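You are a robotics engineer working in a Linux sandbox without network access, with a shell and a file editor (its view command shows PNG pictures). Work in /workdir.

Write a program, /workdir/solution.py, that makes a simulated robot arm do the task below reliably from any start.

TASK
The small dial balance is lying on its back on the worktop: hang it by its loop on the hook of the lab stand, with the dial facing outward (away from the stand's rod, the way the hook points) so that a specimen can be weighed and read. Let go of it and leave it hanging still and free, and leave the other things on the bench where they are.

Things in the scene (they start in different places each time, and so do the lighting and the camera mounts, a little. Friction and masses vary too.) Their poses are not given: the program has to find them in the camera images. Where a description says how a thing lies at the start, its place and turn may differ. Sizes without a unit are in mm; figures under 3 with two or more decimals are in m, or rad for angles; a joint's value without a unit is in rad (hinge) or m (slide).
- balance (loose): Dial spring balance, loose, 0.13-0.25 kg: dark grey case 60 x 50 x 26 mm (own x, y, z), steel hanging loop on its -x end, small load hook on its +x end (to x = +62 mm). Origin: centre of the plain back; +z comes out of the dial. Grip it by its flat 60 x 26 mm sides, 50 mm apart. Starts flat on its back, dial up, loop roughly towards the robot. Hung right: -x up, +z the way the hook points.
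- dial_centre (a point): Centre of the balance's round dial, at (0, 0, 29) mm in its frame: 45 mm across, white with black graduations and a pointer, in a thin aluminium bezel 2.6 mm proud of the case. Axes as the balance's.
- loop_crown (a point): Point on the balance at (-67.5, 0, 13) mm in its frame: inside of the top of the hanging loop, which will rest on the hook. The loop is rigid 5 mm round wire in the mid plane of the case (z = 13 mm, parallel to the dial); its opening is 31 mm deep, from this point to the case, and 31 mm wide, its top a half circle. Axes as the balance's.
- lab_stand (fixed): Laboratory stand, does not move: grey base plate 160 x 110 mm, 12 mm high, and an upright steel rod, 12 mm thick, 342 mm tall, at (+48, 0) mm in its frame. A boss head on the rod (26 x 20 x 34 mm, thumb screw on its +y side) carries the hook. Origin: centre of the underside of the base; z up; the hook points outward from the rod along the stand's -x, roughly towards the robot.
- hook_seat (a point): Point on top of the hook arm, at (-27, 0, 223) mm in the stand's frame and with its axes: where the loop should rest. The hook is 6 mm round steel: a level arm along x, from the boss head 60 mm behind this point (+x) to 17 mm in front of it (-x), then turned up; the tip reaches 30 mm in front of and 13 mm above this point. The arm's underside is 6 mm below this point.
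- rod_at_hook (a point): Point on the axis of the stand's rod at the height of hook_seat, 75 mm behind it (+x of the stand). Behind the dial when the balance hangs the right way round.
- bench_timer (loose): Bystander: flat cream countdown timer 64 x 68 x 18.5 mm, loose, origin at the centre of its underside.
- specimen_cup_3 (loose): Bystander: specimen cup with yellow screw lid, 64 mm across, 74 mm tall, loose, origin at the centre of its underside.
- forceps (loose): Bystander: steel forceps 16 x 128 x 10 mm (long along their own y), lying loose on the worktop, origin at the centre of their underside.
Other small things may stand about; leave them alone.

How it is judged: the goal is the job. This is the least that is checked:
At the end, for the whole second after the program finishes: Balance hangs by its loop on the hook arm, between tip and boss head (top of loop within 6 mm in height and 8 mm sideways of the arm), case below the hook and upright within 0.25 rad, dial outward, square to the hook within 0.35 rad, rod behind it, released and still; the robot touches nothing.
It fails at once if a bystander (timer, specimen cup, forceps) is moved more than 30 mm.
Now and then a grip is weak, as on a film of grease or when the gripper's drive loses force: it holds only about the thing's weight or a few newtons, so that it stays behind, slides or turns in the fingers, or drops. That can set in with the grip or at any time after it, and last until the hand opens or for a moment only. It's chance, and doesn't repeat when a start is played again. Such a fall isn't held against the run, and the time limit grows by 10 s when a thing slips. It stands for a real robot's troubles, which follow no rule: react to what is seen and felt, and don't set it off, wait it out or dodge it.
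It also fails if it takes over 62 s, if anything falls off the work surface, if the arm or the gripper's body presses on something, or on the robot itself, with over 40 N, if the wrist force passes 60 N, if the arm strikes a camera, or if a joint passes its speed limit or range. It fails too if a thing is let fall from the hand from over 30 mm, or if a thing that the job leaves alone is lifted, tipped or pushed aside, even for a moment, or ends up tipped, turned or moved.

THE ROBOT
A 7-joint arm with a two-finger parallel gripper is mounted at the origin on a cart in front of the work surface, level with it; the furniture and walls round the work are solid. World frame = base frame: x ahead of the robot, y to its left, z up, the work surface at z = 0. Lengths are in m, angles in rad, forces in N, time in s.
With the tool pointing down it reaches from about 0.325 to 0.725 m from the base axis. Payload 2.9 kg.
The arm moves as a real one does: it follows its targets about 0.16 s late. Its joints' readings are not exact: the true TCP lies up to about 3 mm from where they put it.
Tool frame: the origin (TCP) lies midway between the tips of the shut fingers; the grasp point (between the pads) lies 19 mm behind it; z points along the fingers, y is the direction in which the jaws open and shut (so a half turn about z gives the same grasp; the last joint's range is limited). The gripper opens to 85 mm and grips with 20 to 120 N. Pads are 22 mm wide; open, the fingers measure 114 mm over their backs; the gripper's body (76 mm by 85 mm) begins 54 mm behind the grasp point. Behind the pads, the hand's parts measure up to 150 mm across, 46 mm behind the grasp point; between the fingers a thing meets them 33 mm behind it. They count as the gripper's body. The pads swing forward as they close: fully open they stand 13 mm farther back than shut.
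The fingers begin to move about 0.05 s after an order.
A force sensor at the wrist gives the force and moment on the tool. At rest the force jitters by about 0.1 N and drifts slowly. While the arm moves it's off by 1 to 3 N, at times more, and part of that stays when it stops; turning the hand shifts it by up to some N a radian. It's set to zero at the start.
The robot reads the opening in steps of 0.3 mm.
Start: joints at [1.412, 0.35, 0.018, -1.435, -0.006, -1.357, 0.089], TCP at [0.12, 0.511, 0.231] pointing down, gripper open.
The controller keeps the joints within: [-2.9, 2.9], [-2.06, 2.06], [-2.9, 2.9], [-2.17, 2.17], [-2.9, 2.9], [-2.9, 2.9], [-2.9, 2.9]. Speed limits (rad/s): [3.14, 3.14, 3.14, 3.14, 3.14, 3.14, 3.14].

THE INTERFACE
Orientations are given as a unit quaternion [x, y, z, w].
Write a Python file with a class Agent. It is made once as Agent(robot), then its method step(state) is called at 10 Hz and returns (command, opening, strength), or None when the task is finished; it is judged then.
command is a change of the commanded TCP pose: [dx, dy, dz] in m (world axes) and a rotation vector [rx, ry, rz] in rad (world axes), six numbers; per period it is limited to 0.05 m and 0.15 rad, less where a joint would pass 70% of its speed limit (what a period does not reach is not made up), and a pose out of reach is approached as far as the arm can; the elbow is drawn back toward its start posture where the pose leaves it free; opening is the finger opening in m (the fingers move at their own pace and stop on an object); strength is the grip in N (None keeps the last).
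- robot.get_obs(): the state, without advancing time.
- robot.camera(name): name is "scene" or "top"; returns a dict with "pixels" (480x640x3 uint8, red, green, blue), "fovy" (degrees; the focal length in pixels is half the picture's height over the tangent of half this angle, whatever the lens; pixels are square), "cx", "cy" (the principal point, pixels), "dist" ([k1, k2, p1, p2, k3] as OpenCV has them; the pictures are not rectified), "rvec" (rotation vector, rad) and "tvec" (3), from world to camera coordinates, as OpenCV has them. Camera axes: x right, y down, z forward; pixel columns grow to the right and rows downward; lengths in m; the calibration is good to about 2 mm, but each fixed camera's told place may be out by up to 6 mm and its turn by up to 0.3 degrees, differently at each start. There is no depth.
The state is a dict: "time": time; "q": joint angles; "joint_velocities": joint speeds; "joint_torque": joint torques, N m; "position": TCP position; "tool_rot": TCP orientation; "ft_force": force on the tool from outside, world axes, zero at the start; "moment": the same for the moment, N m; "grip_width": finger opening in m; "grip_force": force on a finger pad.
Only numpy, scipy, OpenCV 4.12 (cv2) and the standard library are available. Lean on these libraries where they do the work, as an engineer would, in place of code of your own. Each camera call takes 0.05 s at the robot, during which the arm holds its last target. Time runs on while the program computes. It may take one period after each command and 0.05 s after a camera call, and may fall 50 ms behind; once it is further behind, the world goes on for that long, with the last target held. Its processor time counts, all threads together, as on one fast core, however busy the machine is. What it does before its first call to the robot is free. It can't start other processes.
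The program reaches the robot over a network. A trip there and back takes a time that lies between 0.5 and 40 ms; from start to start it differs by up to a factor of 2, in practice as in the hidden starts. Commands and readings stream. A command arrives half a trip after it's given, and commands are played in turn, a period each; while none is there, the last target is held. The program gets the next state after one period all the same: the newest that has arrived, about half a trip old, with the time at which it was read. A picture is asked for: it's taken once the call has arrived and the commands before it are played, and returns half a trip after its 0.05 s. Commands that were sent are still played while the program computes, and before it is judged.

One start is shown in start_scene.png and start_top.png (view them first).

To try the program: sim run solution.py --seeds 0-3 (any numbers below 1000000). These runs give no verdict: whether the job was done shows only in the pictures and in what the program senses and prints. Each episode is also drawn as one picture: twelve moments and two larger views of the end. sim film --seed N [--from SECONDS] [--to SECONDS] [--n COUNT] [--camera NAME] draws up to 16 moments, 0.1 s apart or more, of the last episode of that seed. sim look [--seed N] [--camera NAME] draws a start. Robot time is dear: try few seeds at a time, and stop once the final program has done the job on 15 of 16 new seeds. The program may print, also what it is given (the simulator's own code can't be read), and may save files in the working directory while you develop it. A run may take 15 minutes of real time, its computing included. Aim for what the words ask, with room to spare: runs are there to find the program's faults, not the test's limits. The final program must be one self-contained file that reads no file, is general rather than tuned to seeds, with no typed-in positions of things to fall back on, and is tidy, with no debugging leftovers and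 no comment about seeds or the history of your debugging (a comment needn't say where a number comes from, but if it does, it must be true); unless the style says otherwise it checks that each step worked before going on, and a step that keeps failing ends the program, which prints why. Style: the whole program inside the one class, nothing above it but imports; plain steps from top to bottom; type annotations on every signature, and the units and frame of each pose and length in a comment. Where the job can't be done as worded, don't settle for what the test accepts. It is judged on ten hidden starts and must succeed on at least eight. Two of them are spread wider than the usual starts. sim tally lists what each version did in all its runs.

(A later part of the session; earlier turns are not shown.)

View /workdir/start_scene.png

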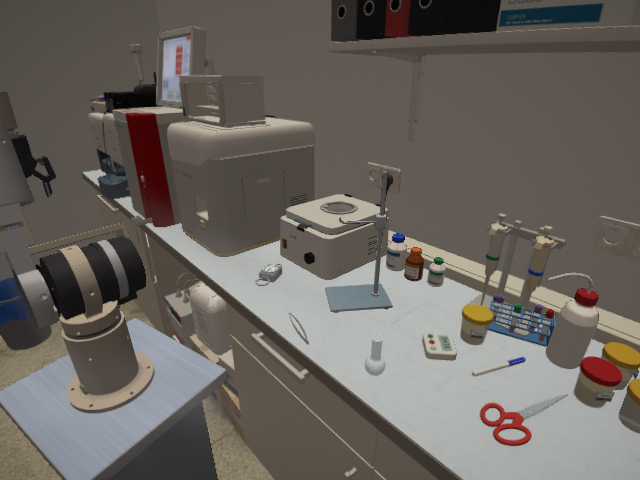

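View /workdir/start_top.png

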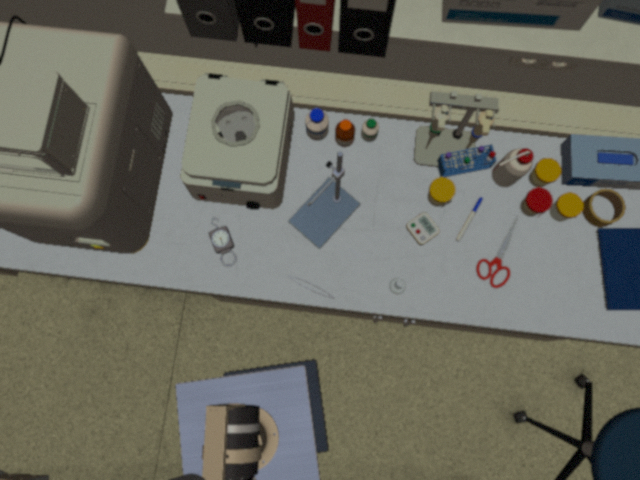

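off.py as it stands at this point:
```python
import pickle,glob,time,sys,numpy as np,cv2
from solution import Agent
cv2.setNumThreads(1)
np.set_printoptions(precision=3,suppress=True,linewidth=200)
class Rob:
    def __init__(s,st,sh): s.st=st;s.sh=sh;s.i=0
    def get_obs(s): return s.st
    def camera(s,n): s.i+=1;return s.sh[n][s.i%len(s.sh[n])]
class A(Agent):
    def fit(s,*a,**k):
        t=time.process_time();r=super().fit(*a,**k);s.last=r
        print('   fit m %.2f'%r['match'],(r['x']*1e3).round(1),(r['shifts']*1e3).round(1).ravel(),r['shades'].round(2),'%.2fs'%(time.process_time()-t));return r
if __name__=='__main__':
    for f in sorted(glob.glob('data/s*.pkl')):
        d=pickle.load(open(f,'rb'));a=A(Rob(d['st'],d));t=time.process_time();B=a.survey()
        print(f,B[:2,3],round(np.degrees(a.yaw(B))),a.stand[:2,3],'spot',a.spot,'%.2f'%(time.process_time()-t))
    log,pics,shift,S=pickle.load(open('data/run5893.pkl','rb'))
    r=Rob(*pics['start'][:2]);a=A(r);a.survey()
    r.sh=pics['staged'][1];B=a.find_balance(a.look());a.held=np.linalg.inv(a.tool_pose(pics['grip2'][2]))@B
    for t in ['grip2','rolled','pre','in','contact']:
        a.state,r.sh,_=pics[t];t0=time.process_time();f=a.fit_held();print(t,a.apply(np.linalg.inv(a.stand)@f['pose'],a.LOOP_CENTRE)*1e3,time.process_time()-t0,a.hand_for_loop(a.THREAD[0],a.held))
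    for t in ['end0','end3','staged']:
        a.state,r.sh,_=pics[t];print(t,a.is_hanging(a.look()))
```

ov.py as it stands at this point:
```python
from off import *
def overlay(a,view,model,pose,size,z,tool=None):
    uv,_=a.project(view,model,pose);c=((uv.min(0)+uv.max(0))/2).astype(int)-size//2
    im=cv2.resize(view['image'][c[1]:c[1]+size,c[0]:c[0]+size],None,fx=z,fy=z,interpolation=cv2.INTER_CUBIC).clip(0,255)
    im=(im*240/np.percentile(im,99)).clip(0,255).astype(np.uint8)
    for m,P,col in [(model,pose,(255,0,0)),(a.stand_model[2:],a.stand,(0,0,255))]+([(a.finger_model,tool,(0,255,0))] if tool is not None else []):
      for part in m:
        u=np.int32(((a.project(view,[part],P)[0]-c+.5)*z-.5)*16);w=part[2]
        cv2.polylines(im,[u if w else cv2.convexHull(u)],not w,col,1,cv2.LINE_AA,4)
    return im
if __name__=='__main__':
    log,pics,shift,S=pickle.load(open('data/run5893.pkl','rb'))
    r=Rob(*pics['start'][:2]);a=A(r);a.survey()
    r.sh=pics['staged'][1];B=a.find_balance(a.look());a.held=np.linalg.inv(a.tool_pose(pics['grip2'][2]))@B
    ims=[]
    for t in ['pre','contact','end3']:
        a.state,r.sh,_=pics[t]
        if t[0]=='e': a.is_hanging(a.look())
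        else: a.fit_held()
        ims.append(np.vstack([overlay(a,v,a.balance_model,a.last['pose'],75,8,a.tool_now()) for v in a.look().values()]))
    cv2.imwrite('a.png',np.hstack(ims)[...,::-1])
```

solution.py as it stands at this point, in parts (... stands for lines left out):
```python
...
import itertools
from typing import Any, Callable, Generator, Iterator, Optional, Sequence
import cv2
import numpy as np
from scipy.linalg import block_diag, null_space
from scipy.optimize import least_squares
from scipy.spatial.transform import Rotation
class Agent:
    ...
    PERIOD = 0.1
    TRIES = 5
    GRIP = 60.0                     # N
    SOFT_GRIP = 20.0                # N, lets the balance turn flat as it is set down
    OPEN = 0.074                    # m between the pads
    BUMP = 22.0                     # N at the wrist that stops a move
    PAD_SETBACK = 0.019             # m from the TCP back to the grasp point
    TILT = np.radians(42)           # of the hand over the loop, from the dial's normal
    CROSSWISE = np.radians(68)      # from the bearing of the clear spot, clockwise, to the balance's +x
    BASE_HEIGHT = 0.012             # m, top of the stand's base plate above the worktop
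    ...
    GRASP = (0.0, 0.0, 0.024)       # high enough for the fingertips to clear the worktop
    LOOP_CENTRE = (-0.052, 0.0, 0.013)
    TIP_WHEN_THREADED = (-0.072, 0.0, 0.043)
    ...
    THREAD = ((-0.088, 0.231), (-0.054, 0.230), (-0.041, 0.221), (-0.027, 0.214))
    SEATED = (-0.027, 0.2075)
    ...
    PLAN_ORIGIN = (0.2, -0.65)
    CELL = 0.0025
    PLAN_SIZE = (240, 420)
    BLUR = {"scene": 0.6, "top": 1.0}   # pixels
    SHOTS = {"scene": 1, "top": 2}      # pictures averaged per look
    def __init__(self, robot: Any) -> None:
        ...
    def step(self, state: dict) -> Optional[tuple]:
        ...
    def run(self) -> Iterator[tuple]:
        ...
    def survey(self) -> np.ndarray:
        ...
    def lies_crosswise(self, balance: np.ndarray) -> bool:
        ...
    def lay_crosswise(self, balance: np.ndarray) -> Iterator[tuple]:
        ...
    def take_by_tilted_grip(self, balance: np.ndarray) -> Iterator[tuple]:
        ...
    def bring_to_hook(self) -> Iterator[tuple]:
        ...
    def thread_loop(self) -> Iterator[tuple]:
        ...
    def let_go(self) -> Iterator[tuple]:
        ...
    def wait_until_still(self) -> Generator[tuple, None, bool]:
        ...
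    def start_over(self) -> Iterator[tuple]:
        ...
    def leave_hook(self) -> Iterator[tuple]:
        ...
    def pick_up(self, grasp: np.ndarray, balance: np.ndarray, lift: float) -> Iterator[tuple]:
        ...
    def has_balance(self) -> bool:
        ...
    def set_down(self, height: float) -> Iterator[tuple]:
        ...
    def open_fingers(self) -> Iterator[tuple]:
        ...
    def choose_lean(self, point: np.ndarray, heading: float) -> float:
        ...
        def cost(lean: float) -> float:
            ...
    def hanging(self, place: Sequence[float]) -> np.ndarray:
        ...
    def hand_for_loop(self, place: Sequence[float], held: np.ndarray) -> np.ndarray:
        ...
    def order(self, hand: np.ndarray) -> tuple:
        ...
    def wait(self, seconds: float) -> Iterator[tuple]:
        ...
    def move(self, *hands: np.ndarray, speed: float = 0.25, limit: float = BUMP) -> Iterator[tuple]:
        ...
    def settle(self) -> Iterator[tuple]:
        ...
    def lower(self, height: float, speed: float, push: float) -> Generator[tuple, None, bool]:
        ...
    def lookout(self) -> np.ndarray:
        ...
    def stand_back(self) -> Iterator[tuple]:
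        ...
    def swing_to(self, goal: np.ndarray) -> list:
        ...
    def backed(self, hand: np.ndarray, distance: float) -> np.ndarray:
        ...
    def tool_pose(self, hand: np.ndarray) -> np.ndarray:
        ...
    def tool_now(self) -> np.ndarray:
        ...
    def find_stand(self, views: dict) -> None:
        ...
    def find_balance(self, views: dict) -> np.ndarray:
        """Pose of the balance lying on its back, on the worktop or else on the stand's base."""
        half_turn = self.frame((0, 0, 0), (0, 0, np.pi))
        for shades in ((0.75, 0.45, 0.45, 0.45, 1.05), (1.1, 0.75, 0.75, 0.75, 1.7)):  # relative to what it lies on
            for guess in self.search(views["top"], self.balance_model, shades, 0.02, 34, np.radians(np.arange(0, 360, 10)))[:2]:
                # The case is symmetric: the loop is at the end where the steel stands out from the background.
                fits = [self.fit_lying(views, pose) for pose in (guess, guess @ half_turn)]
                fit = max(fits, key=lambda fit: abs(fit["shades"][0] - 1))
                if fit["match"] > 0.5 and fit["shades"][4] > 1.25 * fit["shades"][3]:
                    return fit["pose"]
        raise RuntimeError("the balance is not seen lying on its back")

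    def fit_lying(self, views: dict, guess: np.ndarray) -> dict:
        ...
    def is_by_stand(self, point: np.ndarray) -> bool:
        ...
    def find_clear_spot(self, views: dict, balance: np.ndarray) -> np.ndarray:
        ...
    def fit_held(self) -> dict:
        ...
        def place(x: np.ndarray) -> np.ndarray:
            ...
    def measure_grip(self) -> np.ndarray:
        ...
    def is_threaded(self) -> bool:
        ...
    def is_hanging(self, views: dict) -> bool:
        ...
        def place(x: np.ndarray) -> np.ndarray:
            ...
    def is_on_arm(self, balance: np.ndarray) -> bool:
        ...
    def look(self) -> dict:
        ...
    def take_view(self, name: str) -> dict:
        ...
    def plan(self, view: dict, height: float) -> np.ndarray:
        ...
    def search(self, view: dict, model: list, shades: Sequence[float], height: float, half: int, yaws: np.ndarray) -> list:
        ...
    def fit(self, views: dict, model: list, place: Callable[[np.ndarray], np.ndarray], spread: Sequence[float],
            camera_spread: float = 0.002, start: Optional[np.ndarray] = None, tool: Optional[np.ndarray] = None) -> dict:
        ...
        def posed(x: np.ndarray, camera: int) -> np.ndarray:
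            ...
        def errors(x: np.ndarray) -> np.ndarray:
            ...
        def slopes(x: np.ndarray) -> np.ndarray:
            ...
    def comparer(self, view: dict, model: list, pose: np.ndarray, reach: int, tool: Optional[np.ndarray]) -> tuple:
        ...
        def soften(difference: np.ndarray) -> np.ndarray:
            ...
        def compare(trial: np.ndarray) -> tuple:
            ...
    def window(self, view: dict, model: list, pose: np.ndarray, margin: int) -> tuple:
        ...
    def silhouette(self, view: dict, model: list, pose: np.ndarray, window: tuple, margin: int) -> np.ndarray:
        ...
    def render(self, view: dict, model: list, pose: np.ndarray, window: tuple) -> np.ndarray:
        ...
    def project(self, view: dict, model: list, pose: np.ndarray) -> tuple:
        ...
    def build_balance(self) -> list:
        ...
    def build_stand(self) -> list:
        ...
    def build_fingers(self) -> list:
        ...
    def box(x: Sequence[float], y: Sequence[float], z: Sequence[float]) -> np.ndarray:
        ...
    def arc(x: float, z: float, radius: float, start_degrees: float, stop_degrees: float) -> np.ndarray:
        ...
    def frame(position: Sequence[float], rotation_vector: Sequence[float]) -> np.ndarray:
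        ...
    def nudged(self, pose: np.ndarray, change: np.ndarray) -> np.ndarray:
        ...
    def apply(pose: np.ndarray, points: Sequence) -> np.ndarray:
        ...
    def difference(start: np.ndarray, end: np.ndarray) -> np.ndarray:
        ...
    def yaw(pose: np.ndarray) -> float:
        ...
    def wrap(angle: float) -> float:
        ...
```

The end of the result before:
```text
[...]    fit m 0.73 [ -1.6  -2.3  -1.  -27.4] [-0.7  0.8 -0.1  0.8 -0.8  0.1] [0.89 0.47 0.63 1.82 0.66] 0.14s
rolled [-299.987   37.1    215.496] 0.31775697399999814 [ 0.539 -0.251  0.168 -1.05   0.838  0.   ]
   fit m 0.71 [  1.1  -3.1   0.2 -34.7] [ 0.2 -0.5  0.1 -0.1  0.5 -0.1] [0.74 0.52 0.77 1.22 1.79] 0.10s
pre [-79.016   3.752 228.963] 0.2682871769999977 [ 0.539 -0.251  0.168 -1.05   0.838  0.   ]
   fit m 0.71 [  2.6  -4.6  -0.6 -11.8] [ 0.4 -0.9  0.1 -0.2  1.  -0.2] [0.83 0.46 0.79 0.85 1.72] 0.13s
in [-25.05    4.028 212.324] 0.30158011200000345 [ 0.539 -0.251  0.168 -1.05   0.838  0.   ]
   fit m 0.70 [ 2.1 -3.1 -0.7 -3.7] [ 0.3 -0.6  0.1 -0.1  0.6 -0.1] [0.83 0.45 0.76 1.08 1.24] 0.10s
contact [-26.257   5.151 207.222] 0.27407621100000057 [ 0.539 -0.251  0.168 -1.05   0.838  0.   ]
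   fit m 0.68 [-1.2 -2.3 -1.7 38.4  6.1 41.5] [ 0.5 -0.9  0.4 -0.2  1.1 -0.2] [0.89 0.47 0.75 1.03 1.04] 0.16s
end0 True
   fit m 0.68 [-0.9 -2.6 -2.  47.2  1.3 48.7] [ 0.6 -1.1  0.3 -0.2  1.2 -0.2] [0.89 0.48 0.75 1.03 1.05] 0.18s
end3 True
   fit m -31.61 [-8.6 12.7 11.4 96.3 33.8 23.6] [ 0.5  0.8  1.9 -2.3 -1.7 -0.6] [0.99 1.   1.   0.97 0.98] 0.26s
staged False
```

```bash
cd /workdir; python3 - <<'E'
s=open('solution.py').read()
s=s.replace('key=lambda fit: abs(fit["shades"][0] - 1))','key=lambda fit: fit["match"] + max(0.0, 1 - fit["shades"][0]))')
s=s.replace("the loop is at the end where the steel stands out from the background.","the loop is at the end where its steel darkens the background.")
open('solution.py','w').write(s)
E
OMP_NUM_THREADS=1 OPENBLAS_NUM_THREADS=1 python3 off.py | grep ^data | cut -d']' -f2 | cut -d'[' -f1 | xargs
cat > wrap.py <<'E'

import pickle
Base=Agent
np.set_printoptions(precision=2,suppress=True,linewidth=200)
class Agent(Base):
    def __init__(s,robot):
        s.log=[];s.pics=[];s.weak=False;s.tag='';s.real=robot;super().__init__(s)
    def get_obs(s): return s.real.get_obs()
    def camera(s,n):
        c=s.real.camera(n);s.pics.append((n,s.tag,s.state,c));return c
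    def step(s,st):
        s.log.append((s.tag,st,s.hand));c=super().step(st)
        w=s.held is not None and st['grip_force']<.6*s.strength and s.strength>30
        if w!=s.weak: print('  weak' if w else '  weak over','%.1f'%st['time'],s.tag,'%.1f'%st['grip_force'],'%.4f'%st['grip_width'])
        s.weak=w
        if c is None:
            Q=np.array([l[1]['q'] for l in s.log]);k='run%d'%(s.stand[0,3]*1e4)
            print(k,'qmin',Q.min(0),'qmax',Q.max(0));pickle.dump((s.log,s.pics),open('data/%s.pkl'%k,'wb'))
        return c
    def fit(s,v,m,p,sp,**k):
        r=super().fit(v,m,p,sp,**k)
        if len(sp)>3 or r['match']<.6: print('  fit %.1f'%s.state['time'],'m %.2f'%r['match'],(r['x']*1e3).round(1),'loop',(s.apply(np.linalg.inv(s.stand)@r['pose'],s.LOOP_CENTRE)*1e3).round(1),r['shades'])
        return r
    def lower(s,h,speed,push):
        r=yield from super().lower(h,speed,push)
        if push<8 or r: print('  lower',r,'%.1f mm above limit'%((s.hand[2]-h)*1e3),s.state['ft_force'])
        return r
def _w(n):
    f=getattr(Base,n)
    def g(s,*a,**k):
        s.tag=n;print(n,'%.1f'%s.state['time'],s.state['q']);return (yield from f(s,*a,**k))
    setattr(Agent,n,g)
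for n in 'lay_crosswise take_by_tilted_grip bring_to_hook thread_loop let_go wait_until_still start_over'.split(): _w(n)
E
cat solution.py wrap.py > d.py; sim run d.py --seeds 5; sim run d.py --seeds 22;  sim run d.py --seeds 14
```

```text
30 12 -2 -28 -12 -37 7 13 -24 42 35 -10 -16 -44 42 -7 34 22 27 9 49 -41 12 -22
seed 5: ran (43.81 s, 3.79 s of it while the program computed)
  peaks (forces smoothed over 0.04 s; joint_speed as a share of its limit): {'wrist_N': 35.23, 'joint_speed': 0.63}
  printed:
    lay_crosswise 0.0 [ 1.41  0.35  0.02 -1.43 -0.01 -1.36  0.09]
      weak 7.6 lay_crosswise 30.1 0.0493
    Try 1 failed at 8.4 s: the grip is weak.
    start_over 8.4 [ 0.28  0.46 -0.33 -1.96  0.09 -0.62  0.57]
      weak over 8.4 start_over 0.1 0.0119
      fit 11.7 m -8.89 [  4.7   8.2   1.  106.2  11.9 -53.3] loop [-28.   -8.2 202.8] [1.   0.99 1.   1.02 0.99]
      fit 11.7 m 0.59 [-0.8 -3.  41.9] loop [-120.    97.5   13. ] [0.9  0.38 0.17 0.7  0.96]
    lay_crosswise 11.7 [ 0.57  0.31 -0.02 -2.06 -0.57 -0.99 -0.9 ]
      lower True 3.0 mm above limit [-8.85  5.76 30.34]
      fit 24.8 m 0.60 [ 2.  -3.  70.6] loop [-140.1   70.6   13. ] [0.91 0.38 0.22 0.69 0.95]
    take_by_tilted_grip 24.8 [ 0.53  0.31  0.02 -2.06 -0.58 -1.   -0.9 ]
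    bring_to_hook 30.1 [ 0.65  0.59 -0.32 -2.12 -0.86 -0.76 -0.72]
    thread_loop 34.6 [ 1.1   0.79 -1.27 -2.17  0.24 -0.18  0.83]
      fit 34.6 m 0.59 [ 3.9  1.1  1.8 -2. ] loop [-91.7   0.2 226.1] [ 1.    0.63  0.83 -0.17  0.94]
      lower True 5.3 mm above limit [-0.54  0.45  0.72]
    let_go 39.6 [ 0.81  0.77 -1.11 -2.09  0.21 -0.08  0.75]
      fit 41.6 m 0.51 [  0.    2.    1.5  32.6  -2.4 -56.6] loop [-28.5  -2.  207.5] [1.   0.45 1.01 1.1  0.93]
    wait_until_still 41.6 [ 1.06  0.75 -1.29 -2.12  0.22 -0.22  0.78]
    The balance hangs still on the hook.
    run4878 qmin [ 0.27  0.13 -1.29 -2.17 -0.93 -1.36 -1.03] qmax [ 1.41  0.79  0.02 -1.43  0.25 -0.08  1.83]
seed 5 drawn, picture: /workdir/pics/film_34_5.png
1 run
seed 22: ran (52.46 s, 15.77 s of it while the program computed)
  peaks (forces smoothed over 0.04 s; joint_speed as a share of its limit): {'wrist_N': 20.31, 'joint_speed': 0.57}
  printed:
    lay_crosswise 0.0 [ 1.41  0.35  0.02 -1.43 -0.01 -1.36  0.09]
      weak 7.4 lay_crosswise 17.1 0.0496
      weak over 7.5 lay_crosswise 68.1 0.0484
      lower True 5.4 mm above limit [-6.65  1.45 18.33]
    take_by_tilted_grip 14.2 [ 0.53  0.32 -0.   -2.05 -0.58 -0.99 -0.91]
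    bring_to_hook 19.7 [ 0.65  0.59 -0.36 -2.14 -0.88 -0.72 -0.73]
    thread_loop 24.7 [ 0.93  0.62 -1.15 -2.16  0.14 -0.03  0.65]
      fit 24.7 m 0.44 [  2.2   5.7   4.1 -37.8] loop [-91.   -3.9 228.1] [0.92 0.6  0.83 0.52 1.3 ]
      lower True 5.3 mm above limit [-0.53  0.37  0.86]
    let_go 31.1 [ 0.62  0.64 -0.94 -2.04  0.22  0.01  0.49]
      fit 33.2 m 0.43 [  0.2   2.3   2.1  63.1   0.7 -89.2] loop [-29.1  -2.3 207.3] [0.98 0.45 0.9  0.97 0.93]
    Try 1 failed at 33.2 s: the balance is not seen hanging on the hook.
    start_over 33.2 [ 0.89  0.6  -1.16 -2.08  0.24 -0.1   0.5 ]
      fit 36.0 m 0.43 [  0.2   1.9   2.1  68.3   2.9 -78.3] loop [-29.1  -1.9 207.3] [0.98 0.49 0.9  0.98 0.93]
      fit 36.0 m -78.23 [-8.1 -1.7 13. ] loop [ 232.9 -165.6   13. ] [1.01 0.91 0.53 0.98 1.  ]
      fit 36.0 m -116.30 [2.1 1.5 6.1] loop [ 125.3 -188.6   13. ] [1.02 1.55 0.86 0.97 1.  ]
      fit 36.0 m -141.90 [  -0.5   -5.3 -103. ] loop [ 106.  -292.5   13. ] [1.   1.07 1.55 0.96 1.01]
      fit 36.0 m -181.34 [  0.1   0.4 -24.2] loop [  25.6 -226.3   13. ] [1.   1.08 1.1  0.96 1.01]
      fit 36.0 m -2.80 [  5.4   2.3 -77.6] loop [-356.3  369.6   13. ] [0.78 0.83 1.16 0.65 0.92]
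      fit 36.0 m -27.31 [ -9.6  -3.4 -25.3] loop [-458.2  334.    13. ] [ 0.59  0.89 -0.09  0.65  0.92]
      fit 36.0 m -0.09 [  1.7  -0.8 -12.4] loop [-318.4  346.8   13. ] [ 0.42  0.53 -4.19  0.74  0.84]
      fit 36.0 m 0.05 [ -1.1   0.3 -38.6] loop [-317.9  243.4   13. ] [ 0.28 -0.8   0.69  0.74  0.86]
    Try 2 failed at 36.0 s: the balance is not seen lying on its back.
    start_over 36.0 [ 0.94  0.46 -0.5  -1.97 -0.36 -0.91 -1.08]
      fit 39.9 m 0.43 [  0.1   2.4   1.9  60.9   7.1 -91.4] loop [-28.9  -2.4 207.4] [0.98 0.44 0.91 0.95 0.94]
      fit 39.9 m -80.26 [-7.6 -1.4  7.3] loop [ 232.6 -166.3   13. ] [1.01 0.91 0.54 0.98 1.  ]
      fit 39.9 m -111.40 [ 1.2  0.9 34.2] loop [ 124.9 -190.8   13. ] [1.02 1.41 0.89 0.96 1.01]
      fit 39.9 m -145.83 [ -0.3  -5.5 -75.7] loop [ 106.9 -291.2   13. ] [1.   1.06 1.19 0.96 1.01]
      fit 39.9 m -172.43 [  0.6   2.7 -34.2] loop [  27.7 -224.4   13. ] [1.   1.08 1.1  0.96 1.01]
      fit 39.9 m -0.19 [  1.4  -0.8 -16.2] loop [-316.4  348.8   13. ] [0.42 0.51 0.   0.77 0.86]
      fit 39.9 m -0.08 [ -0.9  -0.  -28.8] loop [-315.2  245.4   13. ] [ 0.3  -1.03  0.69  0.77  0.86]
      fit 39.9 m -3.14 [  6.9   4.4 -59. ] loop [-356.9  371.5   13. ] [0.79 0.83 1.09 0.64 0.9 ]
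      fit 39.9 m -97.36 [ -7.7  -3.7 -35.4] loop [-456.3  338.4   13. ] [ 0.59  0.88 -0.15  0.65  0.91]
    Try 3 failed at 39.9 s: the balance is not seen lying on its back.
    start_over 39.9 [ 0.92  0.45 -0.48 -1.97 -0.36 -0.92 -1.1 ]
      fit 43.7 m 0.42 [  0.3   1.9   1.9  60.1   0.7 -79.8] loop [-28.9  -1.9 207.2] [0.98 0.48 0.9  0.97 0.94]
      fit 43.7 m -81.27 [-7.5 -1.4  7.4] loop [ 232.4 -166.3   13. ] [1.01 0.91 0.53 0.98 1.  ]
      fit 43.7 m -109.03 [ 2.   2.8 61.8] loop [ 125.7 -190.3   13. ] [1.02 1.4  0.87 0.96 1.  ]
      fit 43.7 m -139.04 [ -0.6  -5.3 -92.2] loop [ 106.4 -292.2   13. ] [1.   1.07 1.25 0.96 1.01]
      fit 43.7 m -145.29 [  0.7   4.9 -25.9] loop [  28.8 -223.1   13. ] [1.   1.07 1.09 0.96 1.01]
      fit 43.7 m -0.19 [ 2.1 -1.5 -9.2] loop [-317.5  348.1   13. ] [ 0.43  0.51 -6.89  0.77  0.85]
      fit 43.7 m -0.06 [ -1.    0.3 -16.4] loop [-314.9  245.3   13. ] [ 0.3  -0.95  0.7   0.77  0.87]
      fit 43.7 m -5.01 [  5.6   2.1 -42.6] loop [-357.   371.5   13. ] [0.78 0.84 1.08 0.64 0.9 ]
      fit 43.7 m -116.80 [ -6.7  -3.4 -60.8] loop [-456.2  336.8   13. ] [ 0.58  0.89 -0.11  0.64  0.92]
    Try 4 failed at 43.7 s: the balance is not seen lying on its back.
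    start_over 43.7 [ 0.92  0.44 -0.47 -1.97 -0.37 -0.92 -1.09]
      fit 47.7 m 0.43 [ -0.1   2.3   2.5  82.9  21.7 -93.5] loop [-29.5  -2.3 207.6] [0.98 0.46 0.9  0.98 0.93]
      fit 47.7 m -79.13 [-7.4 -1.5  9.4] loop [ 232.3 -166.1   13. ] [1.01 0.91 0.53 0.98 1.  ]
      fit 47.7 m -114.65 [ 0.6  1.2 22.7] loop [ 124.2 -190.    13. ] [1.02 1.4  0.9  0.95 1.01]
      fit 47.7 m -141.20 [ -0.5  -5.5 -85.5] loop [ 106.6 -291.7   13. ] [1.   1.06 1.29 0.96 1.01]
      fit 47.7 m -164.76 [  0.9   2.4 -40. ] loop [  27.9 -224.6   13. ] [1.   1.08 1.09 0.96 1.01]
      fit 47.7 m -0.17 [ 2.2 -1.  -1.2] loop [-317.3  348.    13. ] [ 0.43  0.51 -6.94  0.77  0.86]
      fit 47.7 m -0.07 [ -1.    0.3 -20.5] loop [-315.1  245.2   13. ] [ 0.31 -1.01  0.7   0.77  0.87]
      fit 47.7 m -5.05 [  5.7   2.1 -59.6] loop [-356.9  370.5   13. ] [0.79 0.83 1.14 0.64 0.9 ]
      fit 47.7 m -90.31 [ -8.9  -2.9 -40.1] loop [-458.1  335.4   13. ] [ 0.59  0.89 -0.16  0.64  0.91]
    Try 5 failed at 47.7 s: the balance is not seen lying on its back.
    Stopped: every try failed.
    run5359 qmin [ 0.38  0.13 -1.2  -2.16 -0.95 -1.36 -1.1 ] qmax [ 1.41  0.76  0.02 -1.43  0.24  0.01  1.76]
seed 22 drawn, picture: /workdir/pics/film_35_22.png
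1 run
seed 14: stopped at 5.71 s: the arm or the gripper's body pressed on something with over 40 N (arm wrist1 on sediment_analyser_c2) (5.71 s, 1.94 s of it while the program computed)
  peaks (forces smoothed over 0.04 s; joint_speed as a share of its limit): {'wrist_N': 2.04, 'joint_speed': 0.29}
  printed:
    lay_crosswise 0.0 [ 1.41  0.35  0.02 -1.43 -0.01 -1.36  0.09]
seed 14 drawn, picture: /workdir/pics/film_36_14.png
1 run
```

View /workdir/pics/film_36_14.png

```bash
cd /workdir; cat > ov2.py <<'E'
from ov import *
def load(k):
    log,pics=pickle.load(open('data/%s.pkl'%k,'rb'));looks=[]
    for i in range(len(pics)-2):
        if pics[i][0]=='scene' and pics[i+1][0]=='top': looks.append((pics[i][1],pics[i][2],{'scene':[pics[i][3]],'top':[pics[i+1][3],pics[i+2][3]]}))
    return log,looks
def replay(k,ims):
    log,looks=load(k);r=Rob(*looks[0][1:]);a=A(r);B=a.survey();done=0
    for t,st,sh in looks[1:]:
        a.state,r.sh=st,sh
        if t=='lay_crosswise': B=a.find_balance(a.look());continue
        if t=='thread_loop':
            a.held=np.linalg.inv(a.tool_pose(np.r_[a.apply(B,a.GRASP),a.yaw(B),a.TILT,-np.pi]))@B;a.fit_held()
        elif t=='let_go': a.is_hanging(a.look())
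        else: continue
        print(k,t,a.apply(np.linalg.inv(a.stand)@a.last['pose'],a.LOOP_CENTRE)*1e3)
        ims.append(np.vstack([overlay(a,v,a.balance_model,a.last['pose'],75,6,a.tool_now()) for v in a.look().values()]))
if __name__=='__main__':
    ims=[]
    for k in sys.argv[1:]: replay(k,ims)
    cv2.imwrite('a.png',np.hstack(ims)[...,::-1])
E
python3 ov2.py run4878 run5359 >/dev/null; python3 - <<'E'
import pickle,numpy as np
np.set_printoptions(precision=1,suppress=True)
for k,ts in(('run4878',[(6.8,8.6),(19.5,22)]),('run5359',[(6.6,7.8),(9.3,11.4)])):
  for t,s,h in pickle.load(open('/workdir/data/%s.pkl'%k,'rb'))[0]:
    if any(a<s['time']<b for a,b in ts): print(k,round(s['time'],1),round(h[2]*1e3,1),s['position']*1e3,s['ft_force'],round(s['grip_width']*1e3,1),round(s['grip_force']))
E
```

View /workdir/a.png

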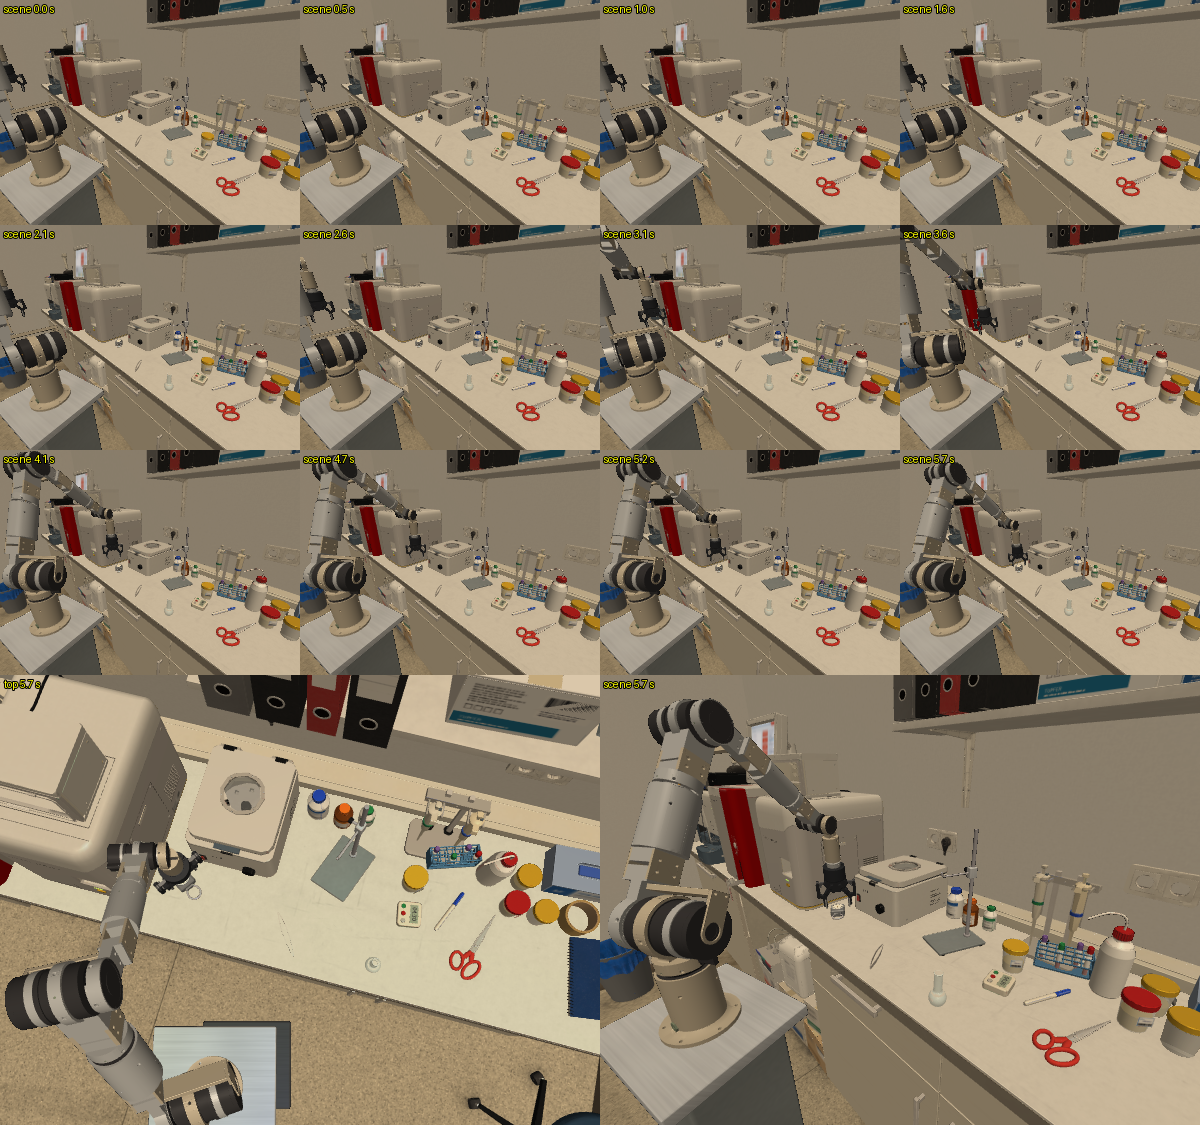

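```text
run4878 6.9 24.0 [454.4 -66.7   8.2] [ 0.4  0.  -0.7] 74.0 0
run4878 7.0 24.0 [454.6 -67.    6.2] [ 0.4 -0.2 -0.3] 74.0 0
run4878 7.1 24.0 [454.8 -66.9   5.5] [ 0.2 -0.2 -0.1] 74.0 0
run4878 7.2 24.0 [454.8 -66.5   5.2] [ 0.1 -0.4 -0.2] 70.4 0
run4878 7.3 24.0 [454.7 -66.2   4.9] [ 0.2 -0.5 -0.2] 56.1 0
run4878 7.4 24.0 [456.2 -66.3   5.3] [ 0.8 -1.5  7.8] 48.7 64
run4878 7.5 24.0 [456.1 -66.4   5.3] [-0.3 -0.3 12.6] 48.7 65
run4878 7.6 24.0 [456.  -66.3   4.8] [ 1.3 -0.3  0.4] 49.3 30
run4878 7.7 26.7 [455.4 -66.1   4.4] [ 1.  -0.   0.8] 49.9 11
run4878 7.8 32.0 [454.9 -66.1   4.6] [ 1.4  0.  -1.7] 49.9 11
run4878 7.9 40.0 [453.  -66.    7.7] [ 1.1 -0.2 -1.5] 49.9 10
run4878 8.0 45.3 [451.3 -65.6  13.2] [ 0.2  0.2 -1.2] 49.9 8
run4878 8.1 48.0 [451.9 -65.9  19.9] [ 0.4 -0.2 -0.7] 49.6 10
run4878 8.2 48.0 [453.3 -66.2  25.1] [-0.7  1.  -0. ] 42.5 11
run4878 8.3 48.0 [457.9 -63.2  28.9] [3.2 6.4 4.4] 27.9 5
run4878 8.4 48.0 [454.8 -67.1  29.2] [1.5 0.1 0.3] 11.9 0
run4878 8.5 48.0 [454.5 -69.7  29.5] [ 0.6 -0.4 -0.1] 4.8 0
run4878 8.6 48.0 [455.  -68.4  29.7] [ 0.6  0.2 -0.1] 19.6 0
run4878 19.6 48.0 [448.3 -52.7  32.1] [ 0.9 -0.1 -2. ] 48.7 63
run4878 19.7 48.0 [447.9 -52.6  32.1] [ 0.7  0.1 -1.9] 48.7 63
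run4878 19.8 45.0 [447.3 -53.8  31.6] [ 0.7 -0.5 -1.6] 48.7 63
run4878 19.9 42.0 [447.1 -54.7  29.8] [-0.3 -0.2 -1.5] 48.7 63
run4878 20.0 39.0 [448.9 -54.9  27.4] [ 1.  -0.5 -1.6] 48.7 63
run4878 20.1 36.0 [447.9 -55.6  23.8] [-0.3 -0.6 -1.8] 48.7 63
run4878 20.2 34.8 [447.  -56.1  20.3] [ 0.5 -0.6 -1.9] 48.7 63
run4878 20.3 33.6 [446.5 -56.4  17.9] [ 0.3 -0.4 -2. ] 48.7 63
run4878 20.4 32.4 [446.3 -56.4  16.2] [ 0.3 -0.4 -1.9] 48.7 63
run4878 20.5 31.2 [446.1 -56.5  14.8] [ 0.3 -0.3 -1.7] 48.7 63
run4878 20.6 30.0 [446.  -56.5  13.5] [ 0.7 -0.4 -1.8] 48.7 63
run4878 20.7 28.8 [446.  -56.4  12.3] [ 0.4 -0.8 -2. ] 48.7 63
run4878 20.8 27.6 [446.  -56.4  11.1] [ 0.4 -0.6 -1.9] 48.7 63
run4878 20.9 26.4 [445.9 -56.4   9.8] [ 0.4 -0.7 -1.8] 48.7 63
run4878 21.0 25.2 [445.9 -56.4   8.5] [ 0.3 -0.6 -1.6] 48.7 63
run4878 21.1 24.0 [445.9 -56.4   7.3] [ 0.5 -0.7 -1.7] 48.7 63
run4878 21.2 22.8 [445.9 -56.4   6.2] [ 0.7 -0.7 -1.3] 48.7 63
run4878 21.3 21.6 [446.  -56.4   5.8] [-4.1  2.4 15.1] 48.7 66
run4878 21.4 24.0 [446.  -56.4   5.7] [-8.9  5.8 30.3] 48.7 67
run4878 21.5 24.0 [446.2 -56.6   4.5] [ 1.4 -1.3 -0.4] 52.3 0
run4878 21.6 24.0 [445.8 -57.9   3.5] [ 0.9  0.1 -1.1] 66.5 0
run4878 21.7 24.0 [444.8 -58.9   3.1] [ 0.3 -0.4 -0.1] 74.0 0
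run4878 21.8 32.1 [445.2 -59.3   4. ] [ 0.2 -0.4 -0.1] 74.0 0
run4878 21.9 48.2 [444.4 -58.3   8.8] [ 0.8 -0.6 -0.6] 74.0 0
run4878 22.0 72.4 [441.4 -53.8  18.9] [-0.4 -0.5 -1. ] 74.0 0
run5359 6.7 32.0 [506.3  73.8   5.5] [-0.9 -0.2  5.8] 48.7 65
run5359 6.8 40.0 [504.3  73.5   6.5] [-1.  -0.3 -2.3] 48.7 64
run5359 6.9 45.3 [503.   73.1  12.1] [-0.2 -0.1 -2.2] 48.7 64
run5359 7.0 48.0 [501.7  72.8  18.1] [-0.6 -0.2 -1.7] 48.7 64
run5359 7.1 48.0 [503.2  73.1  24. ] [-0.2 -0.1 -1.3] 48.7 64
run5359 7.2 48.0 [504.1  73.1  27.3] [-0.2 -0.  -1.6] 48.7 64
run5359 7.3 48.0 [504.6  72.8  28.7] [-0.2 -0.2 -1.8] 48.7 64
run5359 7.4 48.0 [504.9  73.   29.2] [-0.1  0.4 -1.8] 49.6 17
run5359 7.5 48.0 [505.4  72.5  30.3] [-0.4  0.5 -1.9] 48.4 68
run5359 7.6 48.0 [502.7  68.4  31. ] [ 0.1  0.7 -1.7] 48.4 68
run5359 7.7 48.0 [497.2  53.7  30.8] [ 0.2  0.7 -1. ] 48.4 68
run5359 9.4 45.0 [446.3 -65.6  30.9] [ 0.2 -0.1 -1.4] 48.4 68
run5359 9.5 42.0 [446.5 -65.1  29.2] [ 0.3  0.5 -1.2] 48.4 68
run5359 9.6 39.0 [448.7 -64.4  27.2] [ 0.7  0.3 -1.1] 48.4 68
run5359 9.7 36.0 [447.9 -64.2  23.9] [-0.   0.3 -1.4] 48.4 68
run5359 9.8 34.8 [447.3 -64.3  20.8] [-0.2  0.1 -1.7] 48.4 68
run5359 9.9 33.6 [446.8 -64.4  18.2] [ 0.   0.2 -1.5] 48.4 68
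run5359 10.0 32.4 [446.3 -64.6  16. ] [ 0.3 -0.3 -1.5] 48.4 68
run5359 10.1 31.2 [445.9 -64.7  14.1] [ 0.6  0.  -1.6] 48.4 68
run5359 10.2 30.0 [445.9 -64.7  13. ] [ 0.3  0.2 -1.8] 48.4 68
run5359 10.3 28.8 [446.1 -64.6  12.1] [ 0.1 -0.1 -1.6] 48.4 68
run5359 10.4 27.6 [446.2 -64.5  11.2] [ 0.2  0.  -1.9] 48.4 68
run5359 10.5 26.4 [446.3 -64.5  10.1] [ 0.2  0.3 -1.7] 48.4 68
run5359 10.6 25.2 [446.3 -64.4   9.1] [-1.3  1.2  2.5] 48.4 69
run5359 10.7 24.0 [446.2 -64.2   8.8] [-4.3  1.3 11.2] 48.4 70
run5359 10.8 26.4 [446.2 -64.2   8.7] [-6.7  1.4 18.3] 48.4 71
run5359 10.9 26.4 [446.5 -64.2   8.6] [-1.2 -1.3  2.7] 49.9 13
run5359 11.0 26.4 [446.9 -64.1   8. ] [0.1 0.  0.1] 63.9 0
run5359 11.1 26.4 [446.7 -64.    8. ] [0.1 0.3 0.2] 74.0 0
run5359 11.2 34.5 [446.6 -64.2   8.2] [ 0.1  0.5 -0.4] 74.0 0
run5359 11.3 50.6 [446.3 -64.6  11.8] [-0.1  0.  -0.5] 74.0 0
```

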